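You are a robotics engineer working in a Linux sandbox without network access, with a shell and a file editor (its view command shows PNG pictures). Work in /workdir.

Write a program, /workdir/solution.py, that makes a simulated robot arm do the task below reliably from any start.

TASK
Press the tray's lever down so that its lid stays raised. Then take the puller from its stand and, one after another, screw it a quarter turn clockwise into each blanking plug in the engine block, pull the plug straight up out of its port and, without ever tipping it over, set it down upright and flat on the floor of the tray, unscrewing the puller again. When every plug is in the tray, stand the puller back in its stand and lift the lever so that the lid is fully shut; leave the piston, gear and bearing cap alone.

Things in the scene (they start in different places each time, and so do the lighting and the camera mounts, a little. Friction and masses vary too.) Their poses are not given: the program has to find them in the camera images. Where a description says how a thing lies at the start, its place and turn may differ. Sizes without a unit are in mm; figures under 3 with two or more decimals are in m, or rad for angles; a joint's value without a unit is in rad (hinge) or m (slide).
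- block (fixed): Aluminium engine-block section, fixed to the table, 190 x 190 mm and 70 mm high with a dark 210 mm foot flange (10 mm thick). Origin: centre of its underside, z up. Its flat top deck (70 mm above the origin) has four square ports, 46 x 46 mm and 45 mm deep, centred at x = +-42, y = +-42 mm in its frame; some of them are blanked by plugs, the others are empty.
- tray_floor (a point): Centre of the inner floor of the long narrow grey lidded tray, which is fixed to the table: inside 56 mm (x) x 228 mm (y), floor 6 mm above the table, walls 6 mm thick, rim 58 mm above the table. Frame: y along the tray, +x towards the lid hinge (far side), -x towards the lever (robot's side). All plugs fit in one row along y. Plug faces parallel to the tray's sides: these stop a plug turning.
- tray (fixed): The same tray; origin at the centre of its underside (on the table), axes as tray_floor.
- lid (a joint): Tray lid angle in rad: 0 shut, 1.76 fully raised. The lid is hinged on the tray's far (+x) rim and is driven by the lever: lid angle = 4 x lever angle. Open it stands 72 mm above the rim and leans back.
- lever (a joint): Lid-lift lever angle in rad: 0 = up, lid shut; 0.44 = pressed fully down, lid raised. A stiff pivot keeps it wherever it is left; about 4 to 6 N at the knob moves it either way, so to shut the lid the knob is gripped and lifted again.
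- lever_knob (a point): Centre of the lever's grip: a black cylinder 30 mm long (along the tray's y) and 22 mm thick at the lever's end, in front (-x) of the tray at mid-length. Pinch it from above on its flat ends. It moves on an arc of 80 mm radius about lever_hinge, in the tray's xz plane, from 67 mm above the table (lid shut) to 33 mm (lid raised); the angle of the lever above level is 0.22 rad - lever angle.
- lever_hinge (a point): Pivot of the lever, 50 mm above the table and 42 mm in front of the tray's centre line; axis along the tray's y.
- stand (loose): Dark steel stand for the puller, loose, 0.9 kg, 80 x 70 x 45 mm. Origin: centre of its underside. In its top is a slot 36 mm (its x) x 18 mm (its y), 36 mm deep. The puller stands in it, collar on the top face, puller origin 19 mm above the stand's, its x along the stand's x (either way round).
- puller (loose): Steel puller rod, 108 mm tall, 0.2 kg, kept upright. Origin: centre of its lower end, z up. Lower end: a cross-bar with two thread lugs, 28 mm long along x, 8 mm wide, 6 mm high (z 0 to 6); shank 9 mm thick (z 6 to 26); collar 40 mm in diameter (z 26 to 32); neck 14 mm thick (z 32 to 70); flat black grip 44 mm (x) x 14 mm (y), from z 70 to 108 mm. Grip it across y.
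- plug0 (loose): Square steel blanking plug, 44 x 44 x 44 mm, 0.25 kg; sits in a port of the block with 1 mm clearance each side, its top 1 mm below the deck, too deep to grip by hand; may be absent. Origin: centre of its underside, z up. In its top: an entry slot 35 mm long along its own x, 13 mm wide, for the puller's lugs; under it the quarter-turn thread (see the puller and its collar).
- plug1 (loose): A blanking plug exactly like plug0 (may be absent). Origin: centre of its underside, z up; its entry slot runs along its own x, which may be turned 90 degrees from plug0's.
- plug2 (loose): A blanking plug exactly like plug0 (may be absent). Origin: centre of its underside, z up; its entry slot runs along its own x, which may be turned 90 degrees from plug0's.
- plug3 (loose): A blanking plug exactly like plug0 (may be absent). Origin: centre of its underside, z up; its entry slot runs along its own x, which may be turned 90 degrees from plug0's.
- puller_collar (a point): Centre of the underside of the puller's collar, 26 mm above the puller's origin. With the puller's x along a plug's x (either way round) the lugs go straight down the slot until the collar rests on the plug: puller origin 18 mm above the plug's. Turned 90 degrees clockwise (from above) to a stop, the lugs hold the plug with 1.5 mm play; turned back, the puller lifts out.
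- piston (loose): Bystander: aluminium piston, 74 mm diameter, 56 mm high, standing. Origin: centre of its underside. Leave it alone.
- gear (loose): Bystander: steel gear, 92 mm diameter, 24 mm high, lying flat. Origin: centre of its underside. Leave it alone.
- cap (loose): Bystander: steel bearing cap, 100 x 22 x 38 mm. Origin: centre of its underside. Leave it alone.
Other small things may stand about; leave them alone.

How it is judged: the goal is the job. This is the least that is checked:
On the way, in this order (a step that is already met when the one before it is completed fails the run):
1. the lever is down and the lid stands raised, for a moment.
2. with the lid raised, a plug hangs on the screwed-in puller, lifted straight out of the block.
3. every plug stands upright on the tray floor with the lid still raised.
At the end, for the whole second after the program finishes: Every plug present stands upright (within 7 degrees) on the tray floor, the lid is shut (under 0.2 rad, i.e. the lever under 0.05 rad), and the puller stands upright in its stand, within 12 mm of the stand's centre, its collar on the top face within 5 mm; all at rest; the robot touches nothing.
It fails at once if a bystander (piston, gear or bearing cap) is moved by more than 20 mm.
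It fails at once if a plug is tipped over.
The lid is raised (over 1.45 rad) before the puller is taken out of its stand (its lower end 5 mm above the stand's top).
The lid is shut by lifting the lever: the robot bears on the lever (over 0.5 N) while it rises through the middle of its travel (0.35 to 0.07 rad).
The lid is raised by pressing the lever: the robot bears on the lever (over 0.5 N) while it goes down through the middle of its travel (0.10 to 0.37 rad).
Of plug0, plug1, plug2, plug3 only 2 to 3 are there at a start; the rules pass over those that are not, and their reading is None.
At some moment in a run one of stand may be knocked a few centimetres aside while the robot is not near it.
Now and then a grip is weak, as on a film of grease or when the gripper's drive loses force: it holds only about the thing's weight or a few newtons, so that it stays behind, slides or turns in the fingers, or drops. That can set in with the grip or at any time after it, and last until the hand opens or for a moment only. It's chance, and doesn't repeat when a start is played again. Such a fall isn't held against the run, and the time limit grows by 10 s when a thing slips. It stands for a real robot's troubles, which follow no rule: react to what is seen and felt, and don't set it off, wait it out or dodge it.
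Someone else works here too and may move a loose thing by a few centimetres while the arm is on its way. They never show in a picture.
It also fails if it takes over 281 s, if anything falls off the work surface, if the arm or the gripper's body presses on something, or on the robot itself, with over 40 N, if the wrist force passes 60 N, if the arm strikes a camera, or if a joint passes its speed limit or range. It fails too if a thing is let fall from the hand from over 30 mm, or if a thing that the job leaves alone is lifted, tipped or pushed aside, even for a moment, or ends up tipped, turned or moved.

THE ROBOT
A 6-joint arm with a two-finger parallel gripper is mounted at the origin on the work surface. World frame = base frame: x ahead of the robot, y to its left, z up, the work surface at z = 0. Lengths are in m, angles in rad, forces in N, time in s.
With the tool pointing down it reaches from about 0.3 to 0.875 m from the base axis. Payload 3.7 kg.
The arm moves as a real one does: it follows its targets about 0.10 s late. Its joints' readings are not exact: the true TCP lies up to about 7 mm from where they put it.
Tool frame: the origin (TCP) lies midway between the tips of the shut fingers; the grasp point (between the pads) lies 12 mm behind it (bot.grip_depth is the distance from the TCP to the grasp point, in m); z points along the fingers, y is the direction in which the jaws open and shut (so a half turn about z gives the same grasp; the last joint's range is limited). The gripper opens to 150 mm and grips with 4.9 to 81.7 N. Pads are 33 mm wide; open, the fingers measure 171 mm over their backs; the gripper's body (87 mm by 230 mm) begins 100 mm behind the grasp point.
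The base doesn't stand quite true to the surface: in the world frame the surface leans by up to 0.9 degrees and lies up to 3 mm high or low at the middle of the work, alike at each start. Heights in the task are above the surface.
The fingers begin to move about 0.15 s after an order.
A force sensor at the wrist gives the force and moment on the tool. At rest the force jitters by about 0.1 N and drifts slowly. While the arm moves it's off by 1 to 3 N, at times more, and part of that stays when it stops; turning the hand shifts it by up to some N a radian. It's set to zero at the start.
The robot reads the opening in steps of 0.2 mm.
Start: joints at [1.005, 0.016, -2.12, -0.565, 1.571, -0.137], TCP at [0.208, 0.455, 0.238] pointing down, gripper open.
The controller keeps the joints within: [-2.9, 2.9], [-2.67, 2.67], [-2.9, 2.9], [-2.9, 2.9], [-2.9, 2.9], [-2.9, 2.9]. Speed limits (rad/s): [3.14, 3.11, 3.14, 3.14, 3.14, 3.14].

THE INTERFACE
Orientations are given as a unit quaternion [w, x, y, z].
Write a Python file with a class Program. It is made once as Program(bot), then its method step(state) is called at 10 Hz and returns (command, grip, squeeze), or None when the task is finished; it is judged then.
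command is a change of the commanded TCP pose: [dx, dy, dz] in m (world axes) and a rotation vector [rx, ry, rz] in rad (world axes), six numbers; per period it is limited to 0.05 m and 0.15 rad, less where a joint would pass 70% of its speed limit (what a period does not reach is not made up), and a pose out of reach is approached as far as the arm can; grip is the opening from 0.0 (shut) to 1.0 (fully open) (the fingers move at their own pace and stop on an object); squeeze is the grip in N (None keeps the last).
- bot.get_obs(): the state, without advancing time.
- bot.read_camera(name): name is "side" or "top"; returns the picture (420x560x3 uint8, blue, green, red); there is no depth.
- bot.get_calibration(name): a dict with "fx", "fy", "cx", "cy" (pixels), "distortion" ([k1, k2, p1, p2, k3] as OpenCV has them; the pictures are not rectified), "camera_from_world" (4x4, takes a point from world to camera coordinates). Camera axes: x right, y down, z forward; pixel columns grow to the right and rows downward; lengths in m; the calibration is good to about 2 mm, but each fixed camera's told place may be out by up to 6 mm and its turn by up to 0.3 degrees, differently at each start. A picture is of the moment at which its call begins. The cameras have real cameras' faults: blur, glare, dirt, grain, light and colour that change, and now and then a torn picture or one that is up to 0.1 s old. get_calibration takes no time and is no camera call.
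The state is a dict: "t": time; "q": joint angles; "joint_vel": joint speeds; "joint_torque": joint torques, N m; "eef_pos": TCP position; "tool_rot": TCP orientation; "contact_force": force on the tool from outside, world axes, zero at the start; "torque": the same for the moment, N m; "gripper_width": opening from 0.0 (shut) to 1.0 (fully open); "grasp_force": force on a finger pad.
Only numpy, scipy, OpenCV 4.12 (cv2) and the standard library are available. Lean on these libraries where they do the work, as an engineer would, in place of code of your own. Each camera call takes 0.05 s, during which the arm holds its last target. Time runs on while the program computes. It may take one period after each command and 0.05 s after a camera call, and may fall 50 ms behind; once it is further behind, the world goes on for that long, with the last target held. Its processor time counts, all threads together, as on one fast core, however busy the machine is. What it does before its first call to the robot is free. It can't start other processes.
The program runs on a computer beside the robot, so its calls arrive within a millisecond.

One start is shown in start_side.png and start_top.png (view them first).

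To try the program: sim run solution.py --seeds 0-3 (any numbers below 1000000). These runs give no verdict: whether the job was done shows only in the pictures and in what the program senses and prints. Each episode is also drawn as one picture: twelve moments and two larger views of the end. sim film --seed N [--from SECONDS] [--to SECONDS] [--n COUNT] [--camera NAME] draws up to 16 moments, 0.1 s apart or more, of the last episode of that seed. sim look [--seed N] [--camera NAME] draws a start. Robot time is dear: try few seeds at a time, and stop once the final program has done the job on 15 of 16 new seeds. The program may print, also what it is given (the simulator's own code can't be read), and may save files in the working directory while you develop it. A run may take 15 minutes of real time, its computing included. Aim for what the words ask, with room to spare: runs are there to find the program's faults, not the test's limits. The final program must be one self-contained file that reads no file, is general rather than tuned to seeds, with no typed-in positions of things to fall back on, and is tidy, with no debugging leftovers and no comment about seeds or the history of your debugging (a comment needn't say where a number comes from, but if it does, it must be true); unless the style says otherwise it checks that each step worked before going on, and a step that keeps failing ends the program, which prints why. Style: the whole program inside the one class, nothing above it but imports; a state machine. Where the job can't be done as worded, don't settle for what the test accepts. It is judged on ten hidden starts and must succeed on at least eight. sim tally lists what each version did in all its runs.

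View /workdir/start_side.png

View /workdir/start_top.png

```bash
cd /workdir; ls -la; sim --help; sim run --help; sim look --help; sim film --help; nproc; python3 -c "import sys,cv2,scipy;print(sys.version,cv2.__version__,scipy.__version__)"
```

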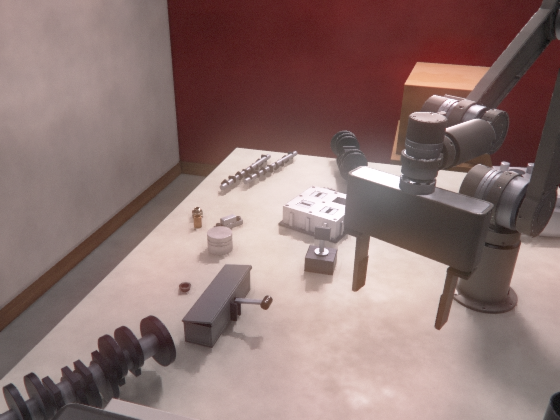

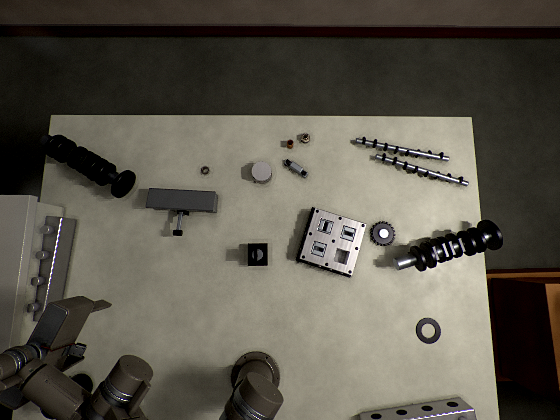

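```text
total 668
drwxr-xr-x  3 agent agent   4096 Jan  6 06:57 .
drwxr-xr-x 23 root  root    4096 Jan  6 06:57 ..
drwxr-xr-x  2 agent agent   4096 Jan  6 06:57 pics
-rw-r--r--  1 agent agent 317441 Jan  1  1970 start_side.png
-rw-r--r--  1 agent agent 348812 Jan  1  1970 start_top.png
usage: sim [-h] {run,look,film,tally} ...

positional arguments:
  {run,look,film,tally}

options:
  -h, --help            show this help message and exit
usage: sim run [-h] [--seeds SEEDS] [--film] program

positional arguments:
  program

options:
  -h, --help     show this help message and exit
  --seeds SEEDS
  --film
usage: sim look [-h] [--seed SEED] [--camera CAMERA]

options:
  -h, --help       show this help message and exit
  --seed SEED
  --camera CAMERA
usage: sim film [-h] [--seed SEED] [--from START] [--to STOP] [--n N]
                [--camera CAMERA]

options:
  -h, --help       show this help message and exit
  --seed SEED
  --from START
  --to STOP
  --n N
  --camera CAMERA
4
3.13.15 (main, Aug  5 2026, 12:25:43) [GCC 15.3.0] 4.12.0 1.16.1
```

```bash
cd /workdir; for s in 0 1 2 3 4 5; do sim look --seed $s; done; ls -la pics; sim tally
```

```bash
cd /workdir; python3 -c "
import cv2,numpy as np
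a=cv2.imread('start_top.png')[150:300,130:410];b=cv2.imread('start_side.png')[170:360,130:410]
cv2.imwrite('z.png',cv2.resize(np.vstack([a,b]),None,fx=4,fy=4,interpolation=cv2.INTER_CUBIC))"
```

View /workdir/z.png

```text
picture: /workdir/pics/look_1.png
picture: /workdir/pics/look_2.png
picture: /workdir/pics/look_3.png
picture: /workdir/pics/look_4.png
picture: /workdir/pics/look_5.png
picture: /workdir/pics/look_6.png
total 1912
drwxr-xr-x 2 agent agent   4096 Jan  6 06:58 .
drwxr-xr-x 3 agent agent   4096 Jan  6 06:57 ..
-rw-r--r-- 1 agent agent 306580 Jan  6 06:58 look_1.png
-rw-r--r-- 1 agent agent 293096 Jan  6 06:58 look_2.png
-rw-r--r-- 1 agent agent 305797 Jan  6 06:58 look_3.png
-rw-r--r-- 1 agent agent 331555 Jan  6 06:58 look_4.png
-rw-r--r-- 1 agent agent 384228 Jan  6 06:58 look_5.png
-rw-r--r-- 1 agent agent 319854 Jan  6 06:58 look_6.png
no runs yet
```

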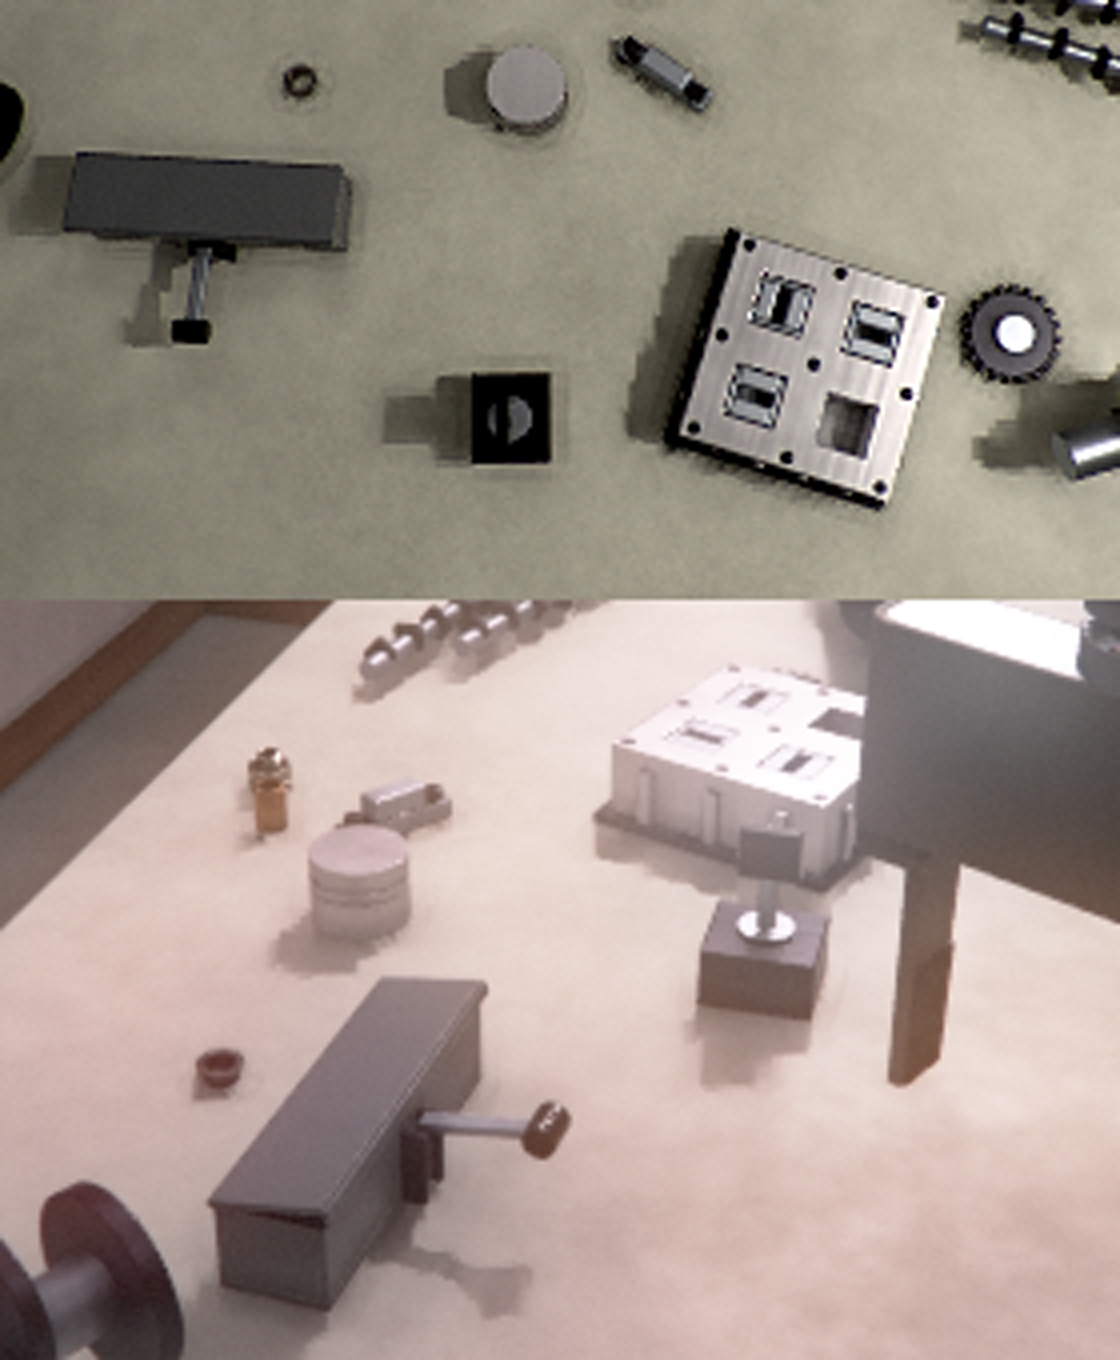

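```bash
cd /workdir; python3 -c "
import cv2,numpy as np
a=[cv2.imread(f'pics/look_{i}.png') for i in range(1,7)];print(a[0].shape)
cv2.imwrite('z.png',np.vstack([np.hstack(a[:3]),np.hstack(a[3:])]))"; for s in 0 1 2 3 4 5; do sim look --seed $s --camera top; done;  python3 -c "
import cv2,numpy as np
a=[cv2.imread(f'pics/look_{i}.png') for i in range(7,13)];print(a[0].shape)
cv2.imwrite('z2.png',np.vstack([np.hstack(a[:3]),np.hstack(a[3:])]))"
```

View /workdir/z.png

View /workdir/z2.png

```text
(420, 560, 3)
picture: /workdir/pics/look_7.png
picture: /workdir/pics/look_8.png
picture: /workdir/pics/look_9.png
picture: /workdir/pics/look_10.png
picture: /workdir/pics/look_11.png
picture: /workdir/pics/look_12.png
(420, 560, 3)
```

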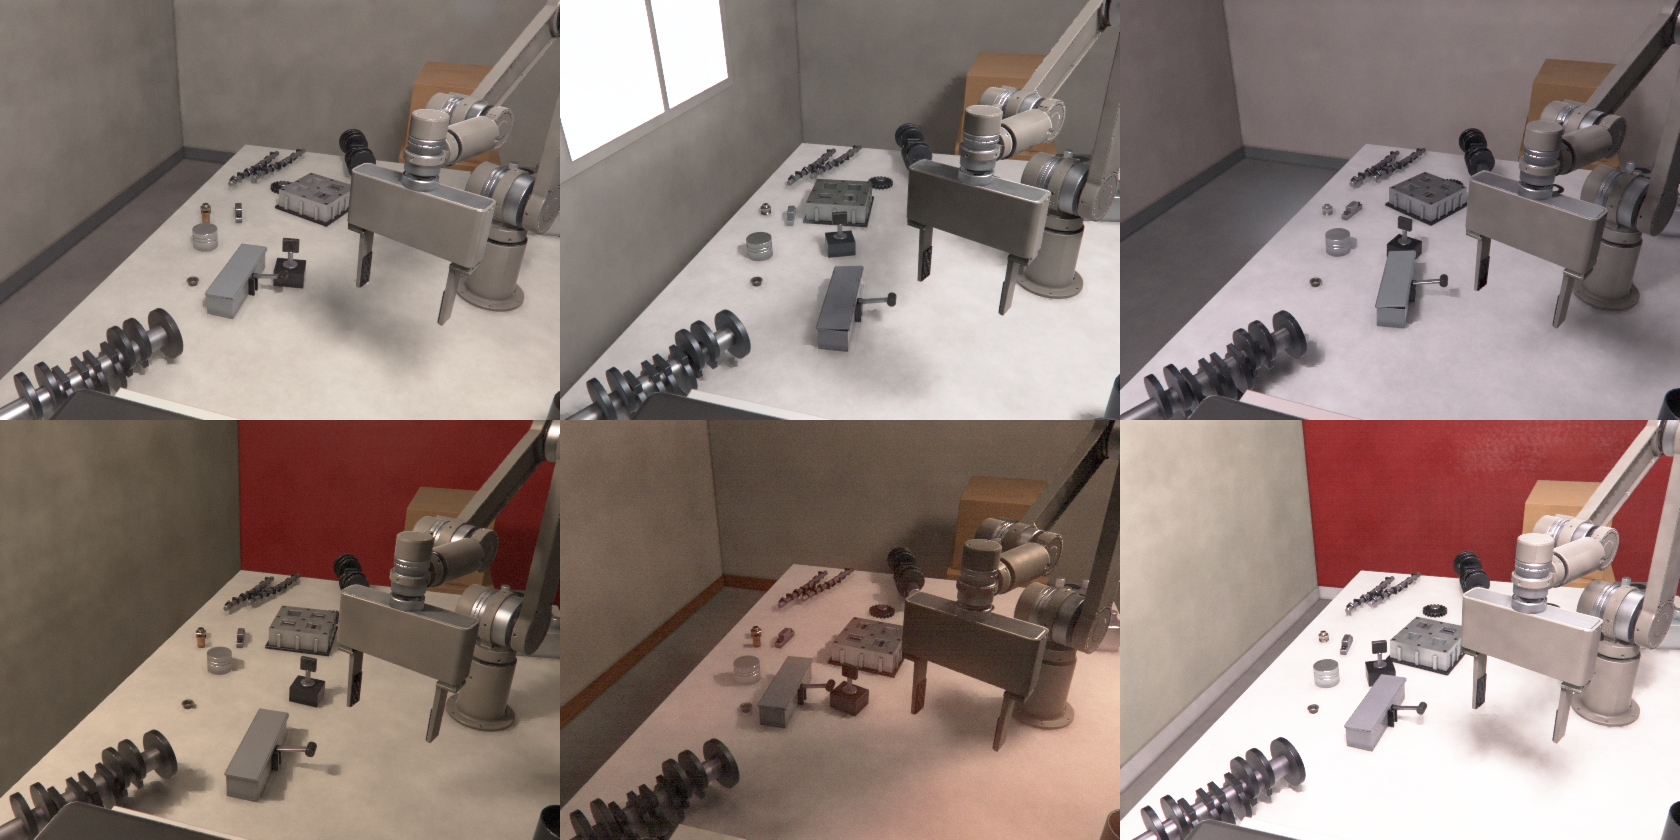

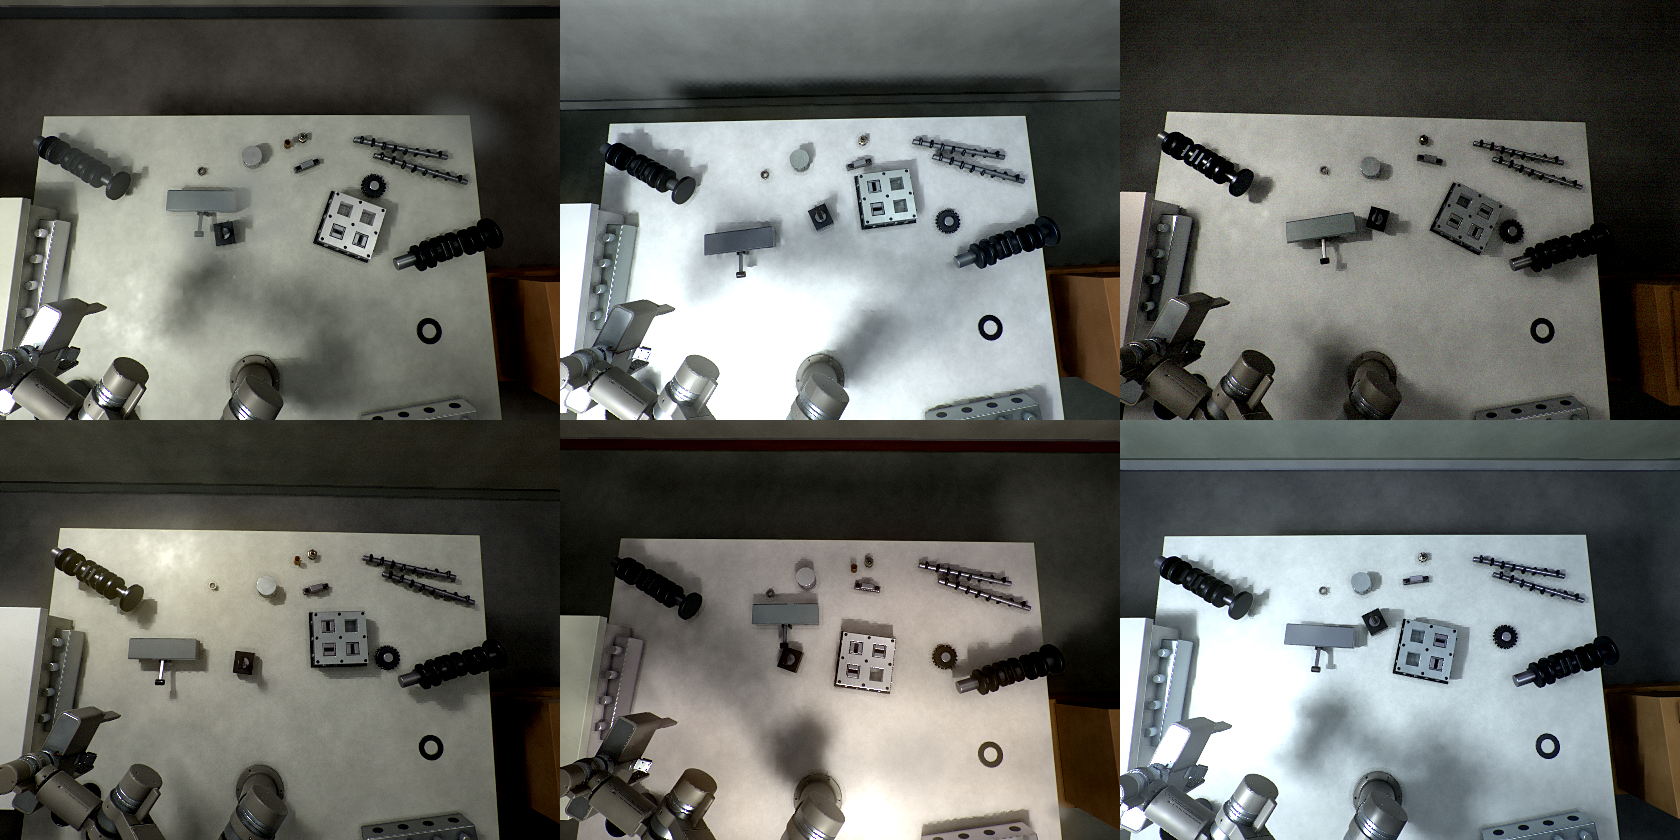

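```bash
cd /workdir; mkdir -p data; cat > grab.py <<'E'
import numpy as np, pickle, os, time
class Program:
    def __init__(s,bot): s.bot=bot
    def step(s,st):
        b=s.bot
        d={'cal':{n:b.get_calibration(n) for n in('top','side')},'top':[],'side':[],'st':st}
        for i in range(5):
            for n in('top','side'): d[n].append(b.read_camera(n))
        k=len(os.listdir('data'))
        pickle.dump(d,open('data/%d_%d.pkl'%(time.time()*1000,os.getpid()),'wb'))
        print(k, b.grip_depth, [a for a in dir(b) if not a.startswith('_')])
        if k==0: print(st,d['cal'])
        return None
E
time sim run grab.py --seeds 0-1; ls data
```

```text
seed 0: ran (1.8 s)
  peaks (forces smoothed over 0.04 s; joint_speed as a share of its limit): {'wrist_N': 0.02, 'joint_speed': 0.0}
  printed:
    0 0.0115 ['PlanningError', 'get_calibration', 'get_obs', 'grip_depth', 'read_camera']
    {'t': 0.0, 'q': array([ 1.00519506,  0.01640491, -2.11962136, -0.56427049,  1.57079879,
           -0.13680629]), 'joint_vel': array([ 0.00168014, -0.00106569, -0.00378068, -0.00207092, -0.00265271,
           -0.0002348 ]), 'joint_torque': array([ 1.22411982e-01, -1.73566828e+01,  1.82703610e+01, -4.77982936e+00,
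            3.13829702e-03,  1.63968985e-03]), 'eef_pos': array([0.20776935, 0.45458609, 0.23817216]), 'tool_rot': array([ 2.00693630e-04,  8.41360462e-01,  5.40474183e-01, -4.35726373e-04]), 'contact_force': array([0., 0., 0.]), 'torque': array([-3.97707729e-05, -5.59587480e-04,  3.38500286e-04]), 'grasp_force': 0.0, 'gripper_width': 1.0004666666666668} {'top': {'fx': 320.88875, 'fy': 320.94125, 'cx': 280.62, 'cy': 202.71, 'distortion': array([-3.283e-02,  3.659e-02, -2.300e-04,  3.000e-05, -1.260e-02]), 'camera_from_world': array([[-0.00732659, -0.99996679,  0.00357041, -0.0877623 ],
           [-0.9854638 ,  0.00661421, -0.16975673,  0.62130341],
           [ 0.16972748, -0.00476224, -0.98547953,  1.10720137],
           [ 0.        ,  0.        ,  0.        ,  1.        ]])}, 'side': {'fx': 529.1999999999999, 'fy': 529.1999999999999, 'cx': 271.71250000000003, 'cy': 216.76250000000002, 'distortion': array([0.0177, 0.    , 0.    , 0.    , 0.    ]), 'camera_from_world': array([[-0.95535382, -0.29524031,  0.01149901,  0.56320283],
           [-0.14739446,  0.4424942 , -0.88457547,  0.18951457],
           [ 0.25607409, -0.84677745, -0.46625531,  1.3882452 ],
           [ 0.        ,  0.        ,  0.        ,  1.        ]])}}
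seed 1: ran (1.8 s)
  peaks (forces smoothed over 0.04 s; joint_speed as a share of its limit): {'wrist_N': 0.02, 'joint_speed': 0.0}
  printed:
    1 0.0115 ['PlanningError', 'get_calibration', 'get_obs', 'grip_depth', 'read_camera']
2 run
1799218750581_1553.pkl
1799218751349_1552.pkl

real	0m8.954s
user	0m0.039s
sys	0m0.009s
```

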